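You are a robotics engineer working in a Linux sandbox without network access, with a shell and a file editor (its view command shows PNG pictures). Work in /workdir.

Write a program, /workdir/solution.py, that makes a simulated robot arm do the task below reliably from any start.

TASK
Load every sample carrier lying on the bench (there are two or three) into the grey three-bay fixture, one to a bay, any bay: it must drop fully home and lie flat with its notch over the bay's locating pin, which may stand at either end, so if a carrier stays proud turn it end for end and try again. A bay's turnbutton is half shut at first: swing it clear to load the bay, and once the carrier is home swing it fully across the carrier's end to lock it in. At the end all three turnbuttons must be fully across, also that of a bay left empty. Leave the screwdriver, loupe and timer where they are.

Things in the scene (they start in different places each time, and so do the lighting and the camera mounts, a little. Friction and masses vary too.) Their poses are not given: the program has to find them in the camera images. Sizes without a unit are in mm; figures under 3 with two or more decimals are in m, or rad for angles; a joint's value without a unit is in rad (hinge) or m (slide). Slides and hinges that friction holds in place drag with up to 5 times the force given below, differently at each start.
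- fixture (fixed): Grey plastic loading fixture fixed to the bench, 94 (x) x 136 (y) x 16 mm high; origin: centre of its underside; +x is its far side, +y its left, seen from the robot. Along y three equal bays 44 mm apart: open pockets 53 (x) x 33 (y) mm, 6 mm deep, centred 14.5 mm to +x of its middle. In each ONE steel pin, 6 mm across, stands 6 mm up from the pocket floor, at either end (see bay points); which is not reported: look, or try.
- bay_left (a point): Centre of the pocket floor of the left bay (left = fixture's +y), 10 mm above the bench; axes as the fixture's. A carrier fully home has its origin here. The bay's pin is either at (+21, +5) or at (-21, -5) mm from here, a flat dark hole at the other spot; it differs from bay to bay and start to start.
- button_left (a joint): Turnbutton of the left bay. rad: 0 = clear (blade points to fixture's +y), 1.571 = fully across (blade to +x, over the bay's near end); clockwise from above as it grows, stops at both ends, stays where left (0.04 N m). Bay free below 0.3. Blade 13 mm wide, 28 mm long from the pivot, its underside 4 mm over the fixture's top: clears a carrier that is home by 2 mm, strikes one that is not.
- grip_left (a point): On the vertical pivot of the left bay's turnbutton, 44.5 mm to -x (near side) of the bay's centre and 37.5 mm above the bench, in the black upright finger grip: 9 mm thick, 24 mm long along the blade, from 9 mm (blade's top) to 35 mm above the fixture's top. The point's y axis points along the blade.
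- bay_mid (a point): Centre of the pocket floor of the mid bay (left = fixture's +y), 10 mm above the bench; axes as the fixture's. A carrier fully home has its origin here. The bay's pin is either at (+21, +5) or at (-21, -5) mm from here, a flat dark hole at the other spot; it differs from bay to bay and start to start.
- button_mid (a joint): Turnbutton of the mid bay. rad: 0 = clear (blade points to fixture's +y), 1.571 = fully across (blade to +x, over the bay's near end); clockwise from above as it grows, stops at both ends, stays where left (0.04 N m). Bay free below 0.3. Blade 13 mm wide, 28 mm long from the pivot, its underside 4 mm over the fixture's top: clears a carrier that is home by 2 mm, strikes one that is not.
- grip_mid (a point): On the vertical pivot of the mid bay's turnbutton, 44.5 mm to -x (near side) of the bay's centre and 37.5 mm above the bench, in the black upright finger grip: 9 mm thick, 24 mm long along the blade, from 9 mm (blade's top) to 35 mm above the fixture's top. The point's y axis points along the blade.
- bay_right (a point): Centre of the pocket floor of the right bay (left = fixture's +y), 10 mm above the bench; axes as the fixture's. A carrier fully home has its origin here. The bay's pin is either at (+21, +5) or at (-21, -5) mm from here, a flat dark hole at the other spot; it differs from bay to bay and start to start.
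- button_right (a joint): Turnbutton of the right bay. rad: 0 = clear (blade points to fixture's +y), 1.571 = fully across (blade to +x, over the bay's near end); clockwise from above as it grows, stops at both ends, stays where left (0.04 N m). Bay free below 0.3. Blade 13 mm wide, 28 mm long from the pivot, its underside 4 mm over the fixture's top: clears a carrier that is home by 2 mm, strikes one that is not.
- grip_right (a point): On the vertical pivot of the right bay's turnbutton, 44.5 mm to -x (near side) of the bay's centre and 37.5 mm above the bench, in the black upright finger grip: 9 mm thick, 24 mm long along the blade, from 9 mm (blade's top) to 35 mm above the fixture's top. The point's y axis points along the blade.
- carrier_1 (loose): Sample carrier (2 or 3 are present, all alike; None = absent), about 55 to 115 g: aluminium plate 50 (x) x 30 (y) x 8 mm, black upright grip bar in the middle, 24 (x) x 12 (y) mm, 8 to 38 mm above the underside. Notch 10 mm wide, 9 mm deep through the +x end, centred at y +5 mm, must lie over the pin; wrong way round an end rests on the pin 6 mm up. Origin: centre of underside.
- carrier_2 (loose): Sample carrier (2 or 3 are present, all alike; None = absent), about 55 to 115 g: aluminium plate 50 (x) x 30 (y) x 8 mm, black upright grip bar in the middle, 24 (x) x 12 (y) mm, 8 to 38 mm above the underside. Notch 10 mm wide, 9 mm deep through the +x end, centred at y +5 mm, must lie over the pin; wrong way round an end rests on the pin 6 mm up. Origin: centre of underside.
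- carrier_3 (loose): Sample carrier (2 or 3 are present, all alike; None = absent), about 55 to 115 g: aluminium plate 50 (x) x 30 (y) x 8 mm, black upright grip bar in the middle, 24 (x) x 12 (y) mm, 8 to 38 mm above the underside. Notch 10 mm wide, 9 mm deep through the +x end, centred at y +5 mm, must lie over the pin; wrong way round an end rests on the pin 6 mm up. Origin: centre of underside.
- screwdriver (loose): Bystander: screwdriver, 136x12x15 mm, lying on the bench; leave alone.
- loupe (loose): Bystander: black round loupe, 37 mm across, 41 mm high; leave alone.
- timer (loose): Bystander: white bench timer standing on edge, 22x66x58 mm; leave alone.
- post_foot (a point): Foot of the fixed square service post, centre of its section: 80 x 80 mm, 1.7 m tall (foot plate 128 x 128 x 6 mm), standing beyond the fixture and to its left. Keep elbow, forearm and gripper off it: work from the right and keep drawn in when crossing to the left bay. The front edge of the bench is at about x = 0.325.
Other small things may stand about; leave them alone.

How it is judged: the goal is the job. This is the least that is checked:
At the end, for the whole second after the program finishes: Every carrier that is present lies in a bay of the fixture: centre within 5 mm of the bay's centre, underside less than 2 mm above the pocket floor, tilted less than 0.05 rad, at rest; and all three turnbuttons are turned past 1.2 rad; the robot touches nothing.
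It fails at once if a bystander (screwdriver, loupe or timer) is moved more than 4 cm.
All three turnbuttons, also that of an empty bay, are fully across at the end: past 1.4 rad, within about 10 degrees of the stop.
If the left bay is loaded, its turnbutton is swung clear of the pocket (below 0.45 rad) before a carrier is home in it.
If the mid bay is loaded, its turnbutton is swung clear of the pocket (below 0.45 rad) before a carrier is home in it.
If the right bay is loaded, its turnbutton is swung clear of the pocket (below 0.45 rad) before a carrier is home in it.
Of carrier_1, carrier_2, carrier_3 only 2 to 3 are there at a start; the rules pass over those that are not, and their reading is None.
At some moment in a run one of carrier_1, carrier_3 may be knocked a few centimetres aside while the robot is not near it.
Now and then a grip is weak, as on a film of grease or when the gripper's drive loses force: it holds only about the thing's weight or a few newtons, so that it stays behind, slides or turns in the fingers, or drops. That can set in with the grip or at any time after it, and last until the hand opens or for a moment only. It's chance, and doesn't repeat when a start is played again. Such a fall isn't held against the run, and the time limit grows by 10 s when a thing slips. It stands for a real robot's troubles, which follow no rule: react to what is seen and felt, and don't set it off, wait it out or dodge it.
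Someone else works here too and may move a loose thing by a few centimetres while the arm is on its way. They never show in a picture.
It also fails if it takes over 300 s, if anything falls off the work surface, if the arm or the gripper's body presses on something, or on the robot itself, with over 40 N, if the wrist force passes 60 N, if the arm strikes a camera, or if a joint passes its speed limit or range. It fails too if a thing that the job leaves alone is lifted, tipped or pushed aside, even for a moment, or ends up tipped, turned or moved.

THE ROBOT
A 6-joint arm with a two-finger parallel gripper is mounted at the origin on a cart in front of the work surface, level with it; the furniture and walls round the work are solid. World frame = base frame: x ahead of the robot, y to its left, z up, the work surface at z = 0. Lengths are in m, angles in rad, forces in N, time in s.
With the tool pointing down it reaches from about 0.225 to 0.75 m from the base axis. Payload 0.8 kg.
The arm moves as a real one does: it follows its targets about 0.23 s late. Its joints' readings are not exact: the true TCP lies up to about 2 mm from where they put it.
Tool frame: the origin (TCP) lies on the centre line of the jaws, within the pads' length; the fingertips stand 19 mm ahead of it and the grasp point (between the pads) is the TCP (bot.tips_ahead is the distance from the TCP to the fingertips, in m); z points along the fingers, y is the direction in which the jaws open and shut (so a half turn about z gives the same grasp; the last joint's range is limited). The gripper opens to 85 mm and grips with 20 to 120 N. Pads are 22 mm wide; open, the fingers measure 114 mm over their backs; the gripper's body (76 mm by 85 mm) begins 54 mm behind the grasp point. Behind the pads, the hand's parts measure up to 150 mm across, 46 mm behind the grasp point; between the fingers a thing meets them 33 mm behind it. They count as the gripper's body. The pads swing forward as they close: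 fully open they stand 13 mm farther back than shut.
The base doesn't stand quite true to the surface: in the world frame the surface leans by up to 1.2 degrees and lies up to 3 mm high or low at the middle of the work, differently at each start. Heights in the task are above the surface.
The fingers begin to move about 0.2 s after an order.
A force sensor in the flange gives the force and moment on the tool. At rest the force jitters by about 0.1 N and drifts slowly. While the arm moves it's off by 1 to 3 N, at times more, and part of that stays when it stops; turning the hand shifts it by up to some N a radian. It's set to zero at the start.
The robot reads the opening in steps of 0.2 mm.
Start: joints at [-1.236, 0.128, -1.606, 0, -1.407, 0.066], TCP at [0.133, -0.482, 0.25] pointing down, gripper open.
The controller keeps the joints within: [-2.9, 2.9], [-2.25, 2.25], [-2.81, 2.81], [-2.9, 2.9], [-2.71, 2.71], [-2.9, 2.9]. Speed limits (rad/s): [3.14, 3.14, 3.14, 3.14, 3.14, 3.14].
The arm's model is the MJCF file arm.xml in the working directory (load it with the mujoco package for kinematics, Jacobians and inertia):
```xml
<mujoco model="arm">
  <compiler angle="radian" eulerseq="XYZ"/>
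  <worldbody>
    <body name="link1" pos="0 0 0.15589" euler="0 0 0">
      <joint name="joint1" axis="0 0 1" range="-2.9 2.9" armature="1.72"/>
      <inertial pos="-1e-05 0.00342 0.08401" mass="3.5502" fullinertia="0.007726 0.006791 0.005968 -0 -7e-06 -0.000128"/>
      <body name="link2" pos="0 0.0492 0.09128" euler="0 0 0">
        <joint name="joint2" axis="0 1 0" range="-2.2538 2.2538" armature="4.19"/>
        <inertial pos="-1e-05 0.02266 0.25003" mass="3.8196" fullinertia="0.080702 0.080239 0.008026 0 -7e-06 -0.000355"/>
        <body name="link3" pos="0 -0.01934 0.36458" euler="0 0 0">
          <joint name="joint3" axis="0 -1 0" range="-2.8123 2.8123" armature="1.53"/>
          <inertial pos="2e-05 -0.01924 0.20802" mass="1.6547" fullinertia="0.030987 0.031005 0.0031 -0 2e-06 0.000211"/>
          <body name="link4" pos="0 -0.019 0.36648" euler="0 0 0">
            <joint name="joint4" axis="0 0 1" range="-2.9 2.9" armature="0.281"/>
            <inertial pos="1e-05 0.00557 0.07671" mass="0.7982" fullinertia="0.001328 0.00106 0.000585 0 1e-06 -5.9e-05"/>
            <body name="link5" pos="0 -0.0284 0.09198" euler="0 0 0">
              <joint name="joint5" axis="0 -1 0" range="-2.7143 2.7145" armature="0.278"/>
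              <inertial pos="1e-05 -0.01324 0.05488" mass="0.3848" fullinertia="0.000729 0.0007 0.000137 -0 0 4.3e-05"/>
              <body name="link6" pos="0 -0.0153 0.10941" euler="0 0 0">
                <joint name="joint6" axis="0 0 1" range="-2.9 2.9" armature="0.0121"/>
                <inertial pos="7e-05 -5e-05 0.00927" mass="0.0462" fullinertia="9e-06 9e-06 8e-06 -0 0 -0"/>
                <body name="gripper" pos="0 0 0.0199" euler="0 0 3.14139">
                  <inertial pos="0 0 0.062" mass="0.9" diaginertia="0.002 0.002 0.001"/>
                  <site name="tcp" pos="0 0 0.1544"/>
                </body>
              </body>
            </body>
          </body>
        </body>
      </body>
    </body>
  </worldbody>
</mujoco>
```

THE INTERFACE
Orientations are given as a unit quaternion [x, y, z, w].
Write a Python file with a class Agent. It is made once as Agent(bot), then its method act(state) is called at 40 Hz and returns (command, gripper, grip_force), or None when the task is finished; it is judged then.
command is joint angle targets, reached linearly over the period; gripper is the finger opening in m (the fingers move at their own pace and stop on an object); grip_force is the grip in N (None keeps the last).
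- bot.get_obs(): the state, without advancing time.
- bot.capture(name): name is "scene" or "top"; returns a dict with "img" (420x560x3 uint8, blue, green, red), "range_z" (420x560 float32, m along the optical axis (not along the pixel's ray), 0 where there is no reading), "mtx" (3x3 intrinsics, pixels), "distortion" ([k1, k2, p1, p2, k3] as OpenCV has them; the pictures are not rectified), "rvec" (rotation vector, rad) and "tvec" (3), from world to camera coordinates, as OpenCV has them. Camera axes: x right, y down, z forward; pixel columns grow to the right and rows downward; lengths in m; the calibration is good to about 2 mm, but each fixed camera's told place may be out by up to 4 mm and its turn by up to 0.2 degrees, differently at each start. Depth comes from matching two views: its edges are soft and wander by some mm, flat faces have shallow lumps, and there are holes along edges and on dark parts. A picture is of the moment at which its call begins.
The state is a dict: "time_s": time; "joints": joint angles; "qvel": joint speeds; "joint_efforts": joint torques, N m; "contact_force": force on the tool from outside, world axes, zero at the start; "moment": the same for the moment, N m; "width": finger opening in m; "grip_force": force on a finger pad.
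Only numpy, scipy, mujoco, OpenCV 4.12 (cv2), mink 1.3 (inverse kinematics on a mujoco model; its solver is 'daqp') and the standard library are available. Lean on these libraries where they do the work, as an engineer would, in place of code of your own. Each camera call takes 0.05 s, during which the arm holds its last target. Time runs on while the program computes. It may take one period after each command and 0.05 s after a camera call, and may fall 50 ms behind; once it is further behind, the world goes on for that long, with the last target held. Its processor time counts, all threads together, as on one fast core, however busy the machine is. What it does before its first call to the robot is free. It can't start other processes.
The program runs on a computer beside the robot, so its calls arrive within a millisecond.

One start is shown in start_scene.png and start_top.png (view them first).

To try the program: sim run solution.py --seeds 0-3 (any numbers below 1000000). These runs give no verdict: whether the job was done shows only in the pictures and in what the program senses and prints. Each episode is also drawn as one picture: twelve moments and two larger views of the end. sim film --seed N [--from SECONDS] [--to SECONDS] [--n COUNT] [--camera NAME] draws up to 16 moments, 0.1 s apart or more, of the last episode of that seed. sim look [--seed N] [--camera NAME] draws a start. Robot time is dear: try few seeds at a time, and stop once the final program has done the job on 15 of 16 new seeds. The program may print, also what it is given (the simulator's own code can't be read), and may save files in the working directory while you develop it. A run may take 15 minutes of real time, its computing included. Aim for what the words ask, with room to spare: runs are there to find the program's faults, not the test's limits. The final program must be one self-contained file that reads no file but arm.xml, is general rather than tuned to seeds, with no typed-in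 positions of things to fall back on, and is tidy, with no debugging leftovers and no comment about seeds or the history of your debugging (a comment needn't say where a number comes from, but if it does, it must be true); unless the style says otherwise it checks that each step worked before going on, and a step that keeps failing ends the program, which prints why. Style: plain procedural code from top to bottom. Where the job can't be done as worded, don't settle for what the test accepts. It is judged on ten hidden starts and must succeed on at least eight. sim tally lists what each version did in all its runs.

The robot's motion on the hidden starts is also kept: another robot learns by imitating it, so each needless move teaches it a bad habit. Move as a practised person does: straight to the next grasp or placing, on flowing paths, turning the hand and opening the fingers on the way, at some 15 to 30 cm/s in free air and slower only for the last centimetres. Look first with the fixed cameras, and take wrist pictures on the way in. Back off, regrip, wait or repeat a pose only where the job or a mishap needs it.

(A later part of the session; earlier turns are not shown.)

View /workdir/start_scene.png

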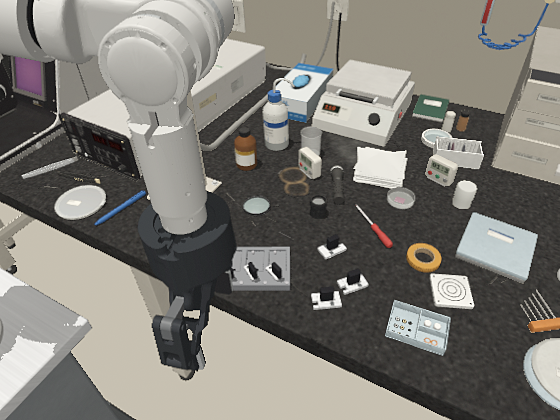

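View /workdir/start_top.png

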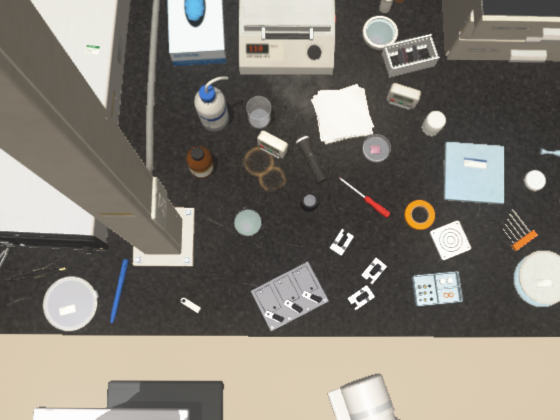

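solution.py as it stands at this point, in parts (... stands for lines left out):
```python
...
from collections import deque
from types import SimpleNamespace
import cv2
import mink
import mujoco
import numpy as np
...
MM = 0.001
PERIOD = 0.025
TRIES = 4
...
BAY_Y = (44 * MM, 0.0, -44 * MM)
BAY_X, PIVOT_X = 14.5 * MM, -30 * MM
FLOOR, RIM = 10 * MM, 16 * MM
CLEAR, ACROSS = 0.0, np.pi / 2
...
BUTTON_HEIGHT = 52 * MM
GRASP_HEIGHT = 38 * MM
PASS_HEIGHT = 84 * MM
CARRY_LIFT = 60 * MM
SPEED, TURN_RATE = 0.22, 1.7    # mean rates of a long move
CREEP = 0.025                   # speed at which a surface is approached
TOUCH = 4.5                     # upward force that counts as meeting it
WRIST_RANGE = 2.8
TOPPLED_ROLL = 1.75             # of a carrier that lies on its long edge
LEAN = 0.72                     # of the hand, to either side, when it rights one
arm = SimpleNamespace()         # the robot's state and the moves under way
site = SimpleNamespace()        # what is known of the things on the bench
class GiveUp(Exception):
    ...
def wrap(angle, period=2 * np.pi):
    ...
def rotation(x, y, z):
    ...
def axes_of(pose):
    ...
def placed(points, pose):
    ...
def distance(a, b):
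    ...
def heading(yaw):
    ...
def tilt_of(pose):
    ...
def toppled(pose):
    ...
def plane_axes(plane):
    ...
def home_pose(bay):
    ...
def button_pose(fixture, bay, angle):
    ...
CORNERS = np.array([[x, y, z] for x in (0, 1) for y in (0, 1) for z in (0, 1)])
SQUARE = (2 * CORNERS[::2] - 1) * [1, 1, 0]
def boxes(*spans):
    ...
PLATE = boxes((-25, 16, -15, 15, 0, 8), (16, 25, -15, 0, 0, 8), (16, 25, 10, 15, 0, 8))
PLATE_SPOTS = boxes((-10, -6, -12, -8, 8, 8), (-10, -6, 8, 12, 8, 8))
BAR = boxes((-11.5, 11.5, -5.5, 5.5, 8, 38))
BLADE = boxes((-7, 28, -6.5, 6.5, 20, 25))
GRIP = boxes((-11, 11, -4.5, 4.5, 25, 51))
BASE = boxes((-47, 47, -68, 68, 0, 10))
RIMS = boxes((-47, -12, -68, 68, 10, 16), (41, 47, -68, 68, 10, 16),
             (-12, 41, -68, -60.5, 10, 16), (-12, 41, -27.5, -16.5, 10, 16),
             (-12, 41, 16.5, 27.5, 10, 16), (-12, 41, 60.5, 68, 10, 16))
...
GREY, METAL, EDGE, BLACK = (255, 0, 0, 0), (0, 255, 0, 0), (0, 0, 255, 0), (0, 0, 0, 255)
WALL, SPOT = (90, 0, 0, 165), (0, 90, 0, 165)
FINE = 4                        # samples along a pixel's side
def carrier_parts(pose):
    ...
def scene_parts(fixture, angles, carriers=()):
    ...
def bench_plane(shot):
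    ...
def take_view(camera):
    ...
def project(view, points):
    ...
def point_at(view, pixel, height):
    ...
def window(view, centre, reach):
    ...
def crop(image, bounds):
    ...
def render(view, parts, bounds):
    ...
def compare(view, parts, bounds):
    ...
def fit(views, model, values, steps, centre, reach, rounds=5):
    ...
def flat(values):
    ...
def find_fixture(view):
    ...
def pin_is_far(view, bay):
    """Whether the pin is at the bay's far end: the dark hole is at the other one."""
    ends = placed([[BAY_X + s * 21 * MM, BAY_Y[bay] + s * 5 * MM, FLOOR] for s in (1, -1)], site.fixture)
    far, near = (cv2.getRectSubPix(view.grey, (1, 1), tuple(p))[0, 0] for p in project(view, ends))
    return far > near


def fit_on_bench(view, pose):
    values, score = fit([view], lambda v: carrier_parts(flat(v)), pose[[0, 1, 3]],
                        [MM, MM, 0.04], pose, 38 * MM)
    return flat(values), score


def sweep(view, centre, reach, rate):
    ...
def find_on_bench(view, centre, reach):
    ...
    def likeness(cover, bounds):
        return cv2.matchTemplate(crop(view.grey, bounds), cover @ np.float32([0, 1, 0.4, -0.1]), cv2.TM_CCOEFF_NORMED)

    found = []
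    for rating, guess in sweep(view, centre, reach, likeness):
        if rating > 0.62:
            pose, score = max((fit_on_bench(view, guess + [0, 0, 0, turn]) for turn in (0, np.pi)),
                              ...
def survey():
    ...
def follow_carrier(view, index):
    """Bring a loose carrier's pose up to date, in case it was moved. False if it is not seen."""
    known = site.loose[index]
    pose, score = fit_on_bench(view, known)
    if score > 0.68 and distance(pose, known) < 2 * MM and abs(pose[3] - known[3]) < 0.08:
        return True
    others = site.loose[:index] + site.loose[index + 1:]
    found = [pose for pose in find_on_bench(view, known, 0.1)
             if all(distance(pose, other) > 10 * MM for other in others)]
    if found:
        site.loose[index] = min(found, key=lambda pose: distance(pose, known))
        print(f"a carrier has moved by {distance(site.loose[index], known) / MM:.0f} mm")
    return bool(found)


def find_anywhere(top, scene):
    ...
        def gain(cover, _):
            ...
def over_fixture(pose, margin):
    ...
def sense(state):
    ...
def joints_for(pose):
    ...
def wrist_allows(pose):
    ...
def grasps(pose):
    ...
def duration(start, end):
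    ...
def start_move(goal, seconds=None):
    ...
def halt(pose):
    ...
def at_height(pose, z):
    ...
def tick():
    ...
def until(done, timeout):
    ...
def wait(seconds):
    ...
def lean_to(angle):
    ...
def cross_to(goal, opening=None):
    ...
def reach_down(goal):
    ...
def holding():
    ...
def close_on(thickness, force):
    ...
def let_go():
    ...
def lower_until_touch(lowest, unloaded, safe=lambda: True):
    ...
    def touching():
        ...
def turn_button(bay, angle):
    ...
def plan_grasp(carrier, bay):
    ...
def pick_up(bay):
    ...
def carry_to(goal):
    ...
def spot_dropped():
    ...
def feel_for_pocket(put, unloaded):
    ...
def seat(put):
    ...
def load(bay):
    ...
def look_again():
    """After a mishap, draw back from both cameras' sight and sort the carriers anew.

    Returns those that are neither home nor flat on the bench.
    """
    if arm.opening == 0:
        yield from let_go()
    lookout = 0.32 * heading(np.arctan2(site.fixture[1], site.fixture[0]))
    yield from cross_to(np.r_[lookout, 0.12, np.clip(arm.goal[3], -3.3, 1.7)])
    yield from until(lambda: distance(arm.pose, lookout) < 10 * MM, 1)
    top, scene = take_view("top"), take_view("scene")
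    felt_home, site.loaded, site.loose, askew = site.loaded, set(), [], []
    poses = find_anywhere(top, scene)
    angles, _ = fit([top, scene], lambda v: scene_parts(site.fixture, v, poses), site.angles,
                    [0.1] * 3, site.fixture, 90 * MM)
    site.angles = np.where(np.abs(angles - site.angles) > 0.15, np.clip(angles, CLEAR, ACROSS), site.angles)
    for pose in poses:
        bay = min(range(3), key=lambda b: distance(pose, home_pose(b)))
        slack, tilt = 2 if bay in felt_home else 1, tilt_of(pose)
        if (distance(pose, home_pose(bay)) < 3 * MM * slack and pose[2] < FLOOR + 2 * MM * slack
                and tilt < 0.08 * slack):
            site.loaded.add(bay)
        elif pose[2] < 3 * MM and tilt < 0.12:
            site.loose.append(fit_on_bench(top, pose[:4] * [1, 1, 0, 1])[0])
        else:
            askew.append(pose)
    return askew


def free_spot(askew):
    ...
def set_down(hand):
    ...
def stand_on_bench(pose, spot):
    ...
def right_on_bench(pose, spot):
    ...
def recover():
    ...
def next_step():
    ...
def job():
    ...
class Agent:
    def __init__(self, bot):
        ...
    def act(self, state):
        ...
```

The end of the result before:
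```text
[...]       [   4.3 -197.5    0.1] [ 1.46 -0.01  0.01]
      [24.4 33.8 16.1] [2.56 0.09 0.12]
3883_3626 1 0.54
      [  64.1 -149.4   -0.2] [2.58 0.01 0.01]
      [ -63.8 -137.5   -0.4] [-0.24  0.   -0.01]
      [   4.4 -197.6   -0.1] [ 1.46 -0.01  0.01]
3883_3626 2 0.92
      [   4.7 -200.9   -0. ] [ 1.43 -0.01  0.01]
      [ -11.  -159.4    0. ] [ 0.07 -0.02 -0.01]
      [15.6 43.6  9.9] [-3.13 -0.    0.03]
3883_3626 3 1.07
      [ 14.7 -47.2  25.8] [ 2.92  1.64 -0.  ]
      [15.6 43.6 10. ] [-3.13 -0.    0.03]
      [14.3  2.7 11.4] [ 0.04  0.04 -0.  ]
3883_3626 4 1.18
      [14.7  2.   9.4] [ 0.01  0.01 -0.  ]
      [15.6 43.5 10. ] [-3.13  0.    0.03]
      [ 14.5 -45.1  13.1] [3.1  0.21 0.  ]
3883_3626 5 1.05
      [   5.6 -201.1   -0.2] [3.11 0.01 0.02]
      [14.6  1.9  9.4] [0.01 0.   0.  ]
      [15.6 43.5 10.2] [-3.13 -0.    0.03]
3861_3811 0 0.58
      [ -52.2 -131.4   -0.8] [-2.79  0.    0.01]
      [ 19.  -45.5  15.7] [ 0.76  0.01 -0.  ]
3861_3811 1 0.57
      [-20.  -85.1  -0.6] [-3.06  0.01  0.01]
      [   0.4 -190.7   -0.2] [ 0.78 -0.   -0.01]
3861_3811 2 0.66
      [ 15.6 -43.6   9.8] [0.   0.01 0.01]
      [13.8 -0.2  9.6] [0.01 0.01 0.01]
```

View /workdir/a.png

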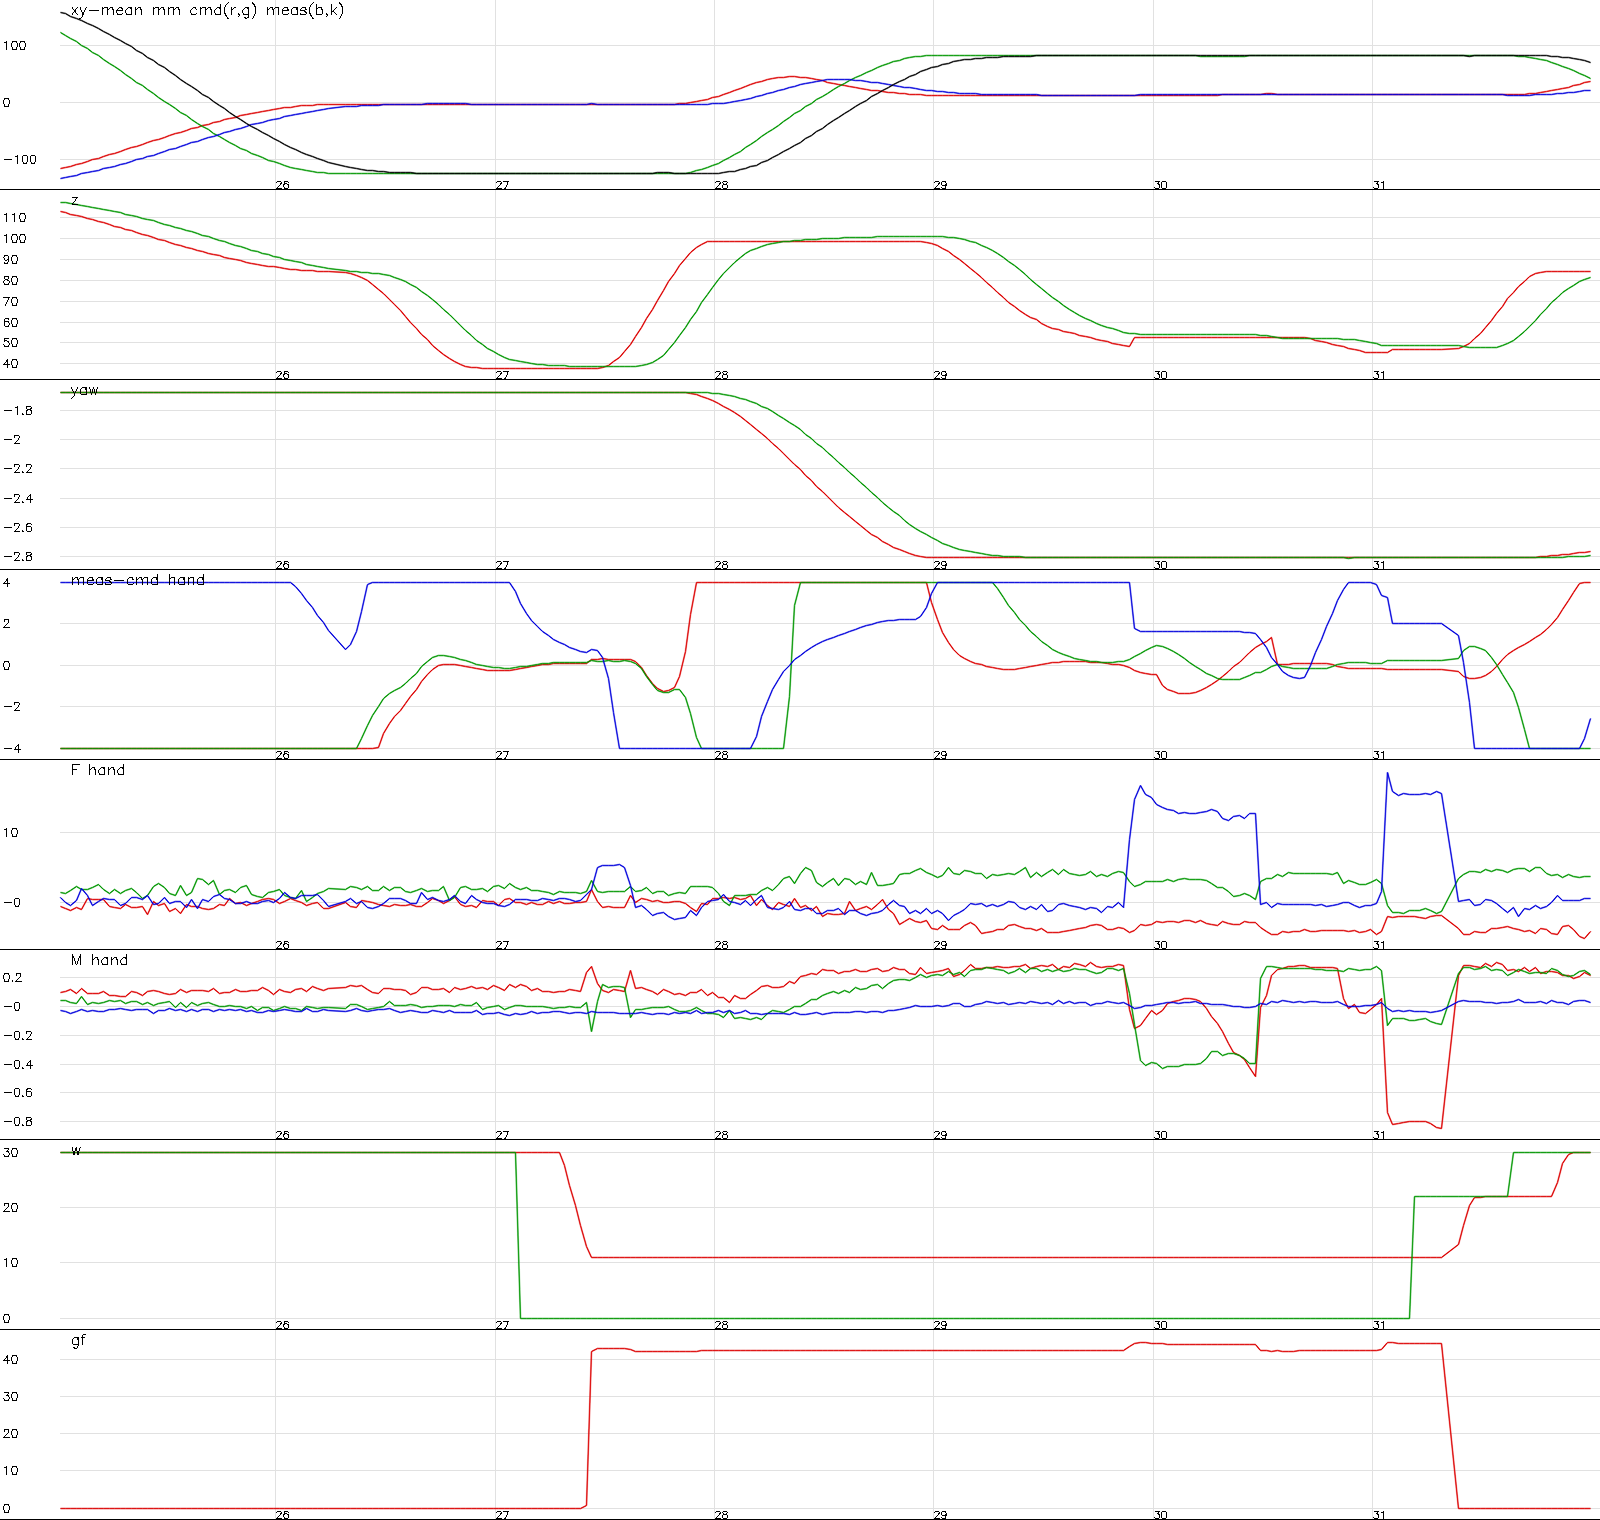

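```bash
cd /workdir; python - <<'E'
s=open('solution.py').read()
def rep(a,b):
    global s
    assert s.count(a)==1,a
    s=s.replace(a,b)
rep("""def fit_on_bench(view, pose):
    values, score = fit([view],""","""def fit_on_bench(views, pose):
    values, score = fit(views,""")
rep("fit_on_bench(view, guess","fit_on_bench([view], guess")
rep("fit_on_bench(view, known","fit_on_bench([view], known")
rep("fit_on_bench(top, pose[:4] * [1, 1, 0, 1])","fit_on_bench([top, scene], pose)")
open('solution.py','w').write(s)
E
cat solution.py devtail.py inject.py > inj.py; sim run inj.py --seeds 4-7 | grep -v "turn_button.*True"
```

```text
seed 4: ran (66.4 s, 4.55 s of it while the program computed)
  peaks (forces smoothed over 0.04 s; joint_speed as a share of its limit): {'wrist_N': 15.3, 'joint_speed': 0.5}
  printed:
      inject drop -0.075 14.0
    the carrier slipped from the fingers
        seen [   6.7 -189.5    0.7] [-0.23  0.   -0.01]
        seen [  8.1 -40.   15.6] [-0.22  0.1   0.11]
      16.4 look_again  -> 1 
    a carrier lies askew: putting it back on the bench
      21.9 stand_on_bench  -> None 
        seen [ -58.4 -141.2   -0.4] [-0.19  0.   -0.01]
        seen [   6.7 -189.5    0.6] [-0.23  0.   -0.01]
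      24.4 look_again  -> 0 
      30.4 seat  -> home d [ 0.4 -0.3  0.   0.5] F [ 0.3  9.4 10.7]
      inject drop -0.1 34.0
      34.4 seat  -> unsure d [  7.7 -25.2  52.1 -41.8] F [ 1.5  6.4 -0.7]
    the carrier was not felt to go home
        seen [   9.  -101.9   22. ] [-0.2  -1.78 -0.16]
        seen [14.7  0.2 10.3] [0.02 0.01 0.01]
      36.2 look_again  -> 1 
    a carrier lies askew: putting it back on the bench
      40.8 right_on_bench  -> None 
        seen [   9.  -101.8   22.2] [2.97 1.8  0.12]
        seen [14.6  0.1 10.4] [0.02 0.01 0.01]
      43.2 look_again  -> 1 
    a carrier lies askew: putting it back on the bench
      47.8 right_on_bench  -> None 
        seen [   9.  -102.    21.9] [-0.19 -1.79 -0.14]
        seen [14.6  0.1 10.4] [0.02 0.01 0.01]
      50.2 look_again  -> 1 
    a carrier lies askew: putting it back on the bench
      54.9 right_on_bench  -> None 
        seen [   9.  -101.9   22.3] [-0.2  -1.78 -0.16]
        seen [14.6  0.1 10.5] [0.02 0.01 0.01]
      57.2 look_again  -> 1 
    a carrier lies askew: putting it back on the bench
      61.9 right_on_bench  -> None 
        seen [   9.  -101.9   22.5] [-0.2  -1.78 -0.16]
        seen [14.7  0.2 10.3] [0.02 0.01 0.01]
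      64.2 look_again  -> 1 
    giving up: a carrier lies askew and cannot be put back on the bench
    tag 3875_3734
seed 5: stopped at 98.62 s: the program stopped with an error, or used up its computing time (98.62 s, 9.4 s of it while the program computed)
  peaks (forces smoothed over 0.04 s; joint_speed as a share of its limit): {'wrist_N': 12.39, 'joint_speed': 0.73}; upsets: ['carrier_3 knocked at 61.9 s']
  printed:
    Traceback (most recent call last):
      File "/workdir/inj.py", line 925, in act
        r=_B.act(s,st);_inj.t-=1
      File "/workdir/inj.py", line 901, in act
        _p.dump(np.array(_L),open(f'logs/{tag}.pkl','wb'));_p.dump((_S,site),open(f'logs/{tag}_v.pkl','wb'))
                                                           ~~~~~~~^^^^^^^^^^^^^^^^^^^^^^^^^^^^^^^^^^^^^^^^^^
    OSError: [Errno 27] File too large
      inject drop -0.05 13.3
    the carrier slipped from the fingers
        seen [  55.8 -161.7   -0.1] [-2.94  0.01  0.01]
        seen [  -4.5 -197.7   -0.4] [2.45 0.01 0.01]
        seen [  9.5 -12.4  13.8] [ 1.04 -0.1   0.17]
      15.7 look_again  -> 1 
    a carrier lies askew: putting it back on the bench
      21.6 stand_on_bench  -> None 
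        seen [ -70.5 -150.8   -1.4] [ 1.05 -0.   -0.  ]
        seen [  55.8 -161.7   -0.1] [-2.94  0.01  0.01]
        seen [  -4.6 -197.7   -0.4] [2.45 0.01 0.  ]
      24.1 look_again  -> 0 
    the carrier slipped from the fingers
      33.1 seat  -> home d [ 0.6 -0.5  0.2  0. ] F [ 4.1 -1.6 12. ]
      inject drop -0.075 36.8
    the carrier slipped from the fingers
        seen [  -4.5 -197.8   -0.6] [2.45 0.01 0.01]
        seen [ 17.9 -31.   20.2] [-3.07  1.65  0.05]
        seen [13.9 44.1 10.5] [ 0.02  0.03 -0.  ]
      39.2 look_again  -> 1 
    a carrier lies askew: putting it back on the bench
      53.1 right_on_bench  -> None 
        seen [ -71.1 -146.8   -0.9] [ 1.91 -0.    0.03]
        seen [  -4.5 -197.8   -0.6] [2.45 0.01 0.01]
        seen [13.7 44.3 10.5] [0.02 0.04 0.  ]
      55.3 look_again  -> 0 
      62.0 seat  -> home d [ 0.2 -0.3  0.2  0.1] F [-5.6 -4.8 12.4]
    a carrier has moved by 41 mm
      inject drop -0.1 66.0
      66.4 seat  -> unsure d [  9.4 -26.4  52.4 -92.6] F [-2.  -5.7 -0.6]
    the carrier was not felt to go home
        seen [   8.  -110.6   32.2] [2.47 1.69 0.21]
        seen [15.3  0.7 10.7] [-3.12 -0.02  0.  ]
        seen [13.7 44.1 10.6] [0.03 0.03 0.01]
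      68.2 look_again  -> 1 
    a carrier lies askew: putting it back on the bench
      73.1 right_on_bench  -> None 
        seen [   8.  -110.5   32.8] [2.48 1.7  0.2 ]
        seen [15.4  0.7 10.6] [-3.12 -0.02  0.01]
        seen [13.8 44.1 10.6] [0.02 0.03 0.  ]
      75.4 look_again  -> 1 
    a carrier lies askew: putting it back on the bench
      80.3 right_on_bench  -> None 
        seen [   7.8 -110.5   32.7] [2.49 1.69 0.19]
        seen [15.5  0.8 10.6] [-3.12 -0.02  0.01]
        seen [13.6 44.  10.7] [0.03 0.03 0.01]
      82.7 look_again  -> 1 
    a carrier lies askew: putting it back on the bench
      87.6 right_on_bench  -> None 
        seen [   8.  -110.4   32.1] [2.46 1.7  0.22]
        seen [15.5  0.7 10.7] [-3.12 -0.02  0.01]
        seen [14.  44.1 10.3] [0.02 0.03 0.  ]
      89.9 look_again  -> 1 
    a carrier lies askew: putting it back on the bench
      95.0 right_on_bench  -> None 
        seen [   8.  -110.8   32. ] [2.5  1.69 0.18]
        seen [15.4  0.7 10.5] [-3.12 -0.02  0.  ]
        seen [13.8 44.  10.6] [0.02 0.03 0.01]
      97.4 look_again  -> 1 
    giving up: a carrier lies askew and cannot be put back on the bench
    tag 3884_3655
seed 6: ran (52.96 s, 1.86 s of it while the program computed)
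  peaks (forces smoothed over 0.04 s; joint_speed as a share of its limit): {'wrist_N': 19.01, 'joint_speed': 0.72}; upsets: ['carrier_1 knocked at 24.3 s']
  printed:
      inject drop -0.05 14.1
    the carrier slipped from the fingers
        seen [ -52.1 -131.5   -1. ] [-2.79  0.01  0.01]
        seen [ 19.1 -45.7  15.5] [0.76 0.01 0.01]
      16.5 look_again  -> 1 
    a carrier lies askew: putting it back on the bench
      22.4 stand_on_bench  -> None 
        seen [-20.  -85.1  -0.5] [-3.06  0.01  0.01]
        seen [   0.2 -191.2   -0.5] [ 0.76 -0.    0.  ]
      25.1 look_again  -> 0 
      31.6 seat  -> home d [ 0.4 -0.4  0.1 -0. ] F [ 0.7 -5.7 11.6]
      inject drop -0.085 33.9
      39.7 feel_for_pocket  -> False 
      39.7 seat  -> unsure d [ 2.1 -2.  10.1  0.2] F [-14.5   0.4  13.1]
    the carrier was not felt to go home
        seen [ 15.5 -44.8  10.4] [-0.01  0.01  0.01]
        seen [14.  -0.2  9.6] [0.01 0.02 0.01]
      41.8 look_again  -> 0 
    done: 2 carriers home, all turnbuttons across
    tag 3861_3811
seed 7: ran (67.33 s, 6.85 s of it while the program computed)
  peaks (forces smoothed over 0.04 s; joint_speed as a share of its limit): {'wrist_N': 14.01, 'joint_speed': 0.37}; upsets: ['carrier_1 knocked at 35.2 s']
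  printed:
      inject drop 0.0 13.2
      13.5 seat  -> unsure d [   7.   -19.8   52.1 -101.2] F [-4.6  0.7 -2. ]
    the carrier was not felt to go home
        seen [ -63.8 -137.5   -0.4] [-0.24  0.   -0.01]
        seen [   4.3 -197.5    0.1] [ 1.46 -0.01  0.01]
        seen [20.3 32.3 15.4] [2.62 0.15 0.16]
      15.0 look_again  -> 1 
    a carrier lies askew: putting it back on the bench
      20.8 stand_on_bench  -> None 
        seen [  64.  -149.1   -0.1] [2.63 0.   0.01]
        seen [ -63.8 -137.5   -0.4] [-0.24  0.   -0.01]
        seen [   4.3 -197.6   -0. ] [ 1.46 -0.01  0.01]
      23.4 look_again  -> 0 
      29.9 seat  -> home d [ 0.5 -0.4  0.1  0.1] F [-7.5  3.1 14. ]
      inject drop -0.1 33.4
    the carrier slipped from the fingers
        seen [   4.3 -197.5    0.1] [ 1.46 -0.01  0.01]
        seen [ -72.1 -122.5   28.4] [-0.73 -1.81 -0.15]
        seen [15.6 43.6  9.4] [-3.13  0.    0.03]
      35.8 look_again  -> 1 
    a carrier lies askew: putting it back on the bench
      40.8 right_on_bench  -> None 
        seen [   4.3 -197.5    0.1] [ 1.46 -0.01  0.01]
        seen [ -72.  -122.7   26.5] [-0.7  -1.82 -0.11]
        seen [15.6 43.6  9.4] [-3.13  0.    0.03]
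      43.1 look_again  -> 1 
    a carrier lies askew: putting it back on the bench
      48.0 right_on_bench  -> None 
        seen [   4.3 -197.5    0.1] [ 1.46 -0.01  0.01]
        seen [ -72.  -122.7   27.6] [-0.74 -1.82 -0.17]
        seen [15.6 43.7  9.4] [-3.13 -0.    0.03]
      50.3 look_again  -> 1 
    a carrier lies askew: putting it back on the bench
      55.2 right_on_bench  -> None 
        seen [   4.3 -197.5    0.1] [ 1.46 -0.01  0.01]
        seen [ -71.8 -123.    25.5] [-0.73 -1.82 -0.17]
        seen [15.7 43.7  9.5] [-3.13 -0.    0.03]
      57.6 look_again  -> 1 
    a carrier lies askew: putting it back on the bench
      62.5 right_on_bench  -> None 
        seen [   4.3 -197.5    0.1] [ 1.46 -0.01  0.01]
        seen [ -71.6 -122.8   26.1] [2.41 1.83 0.17]
        seen [15.6 43.6  9.7] [-3.13  0.    0.03]
      64.9 look_again  -> 1 
    giving up: a carrier lies askew and cannot be put back on the bench
    tag 3883_3626
seed 4 drawn, picture: /workdir/pics/film_32_4.png
seed 5 drawn, picture: /workdir/pics/film_32_5.png
seed 6 drawn, picture: /workdir/pics/film_32_6.png
seed 7 drawn, picture: /workdir/pics/film_32_7.png
4 run
```

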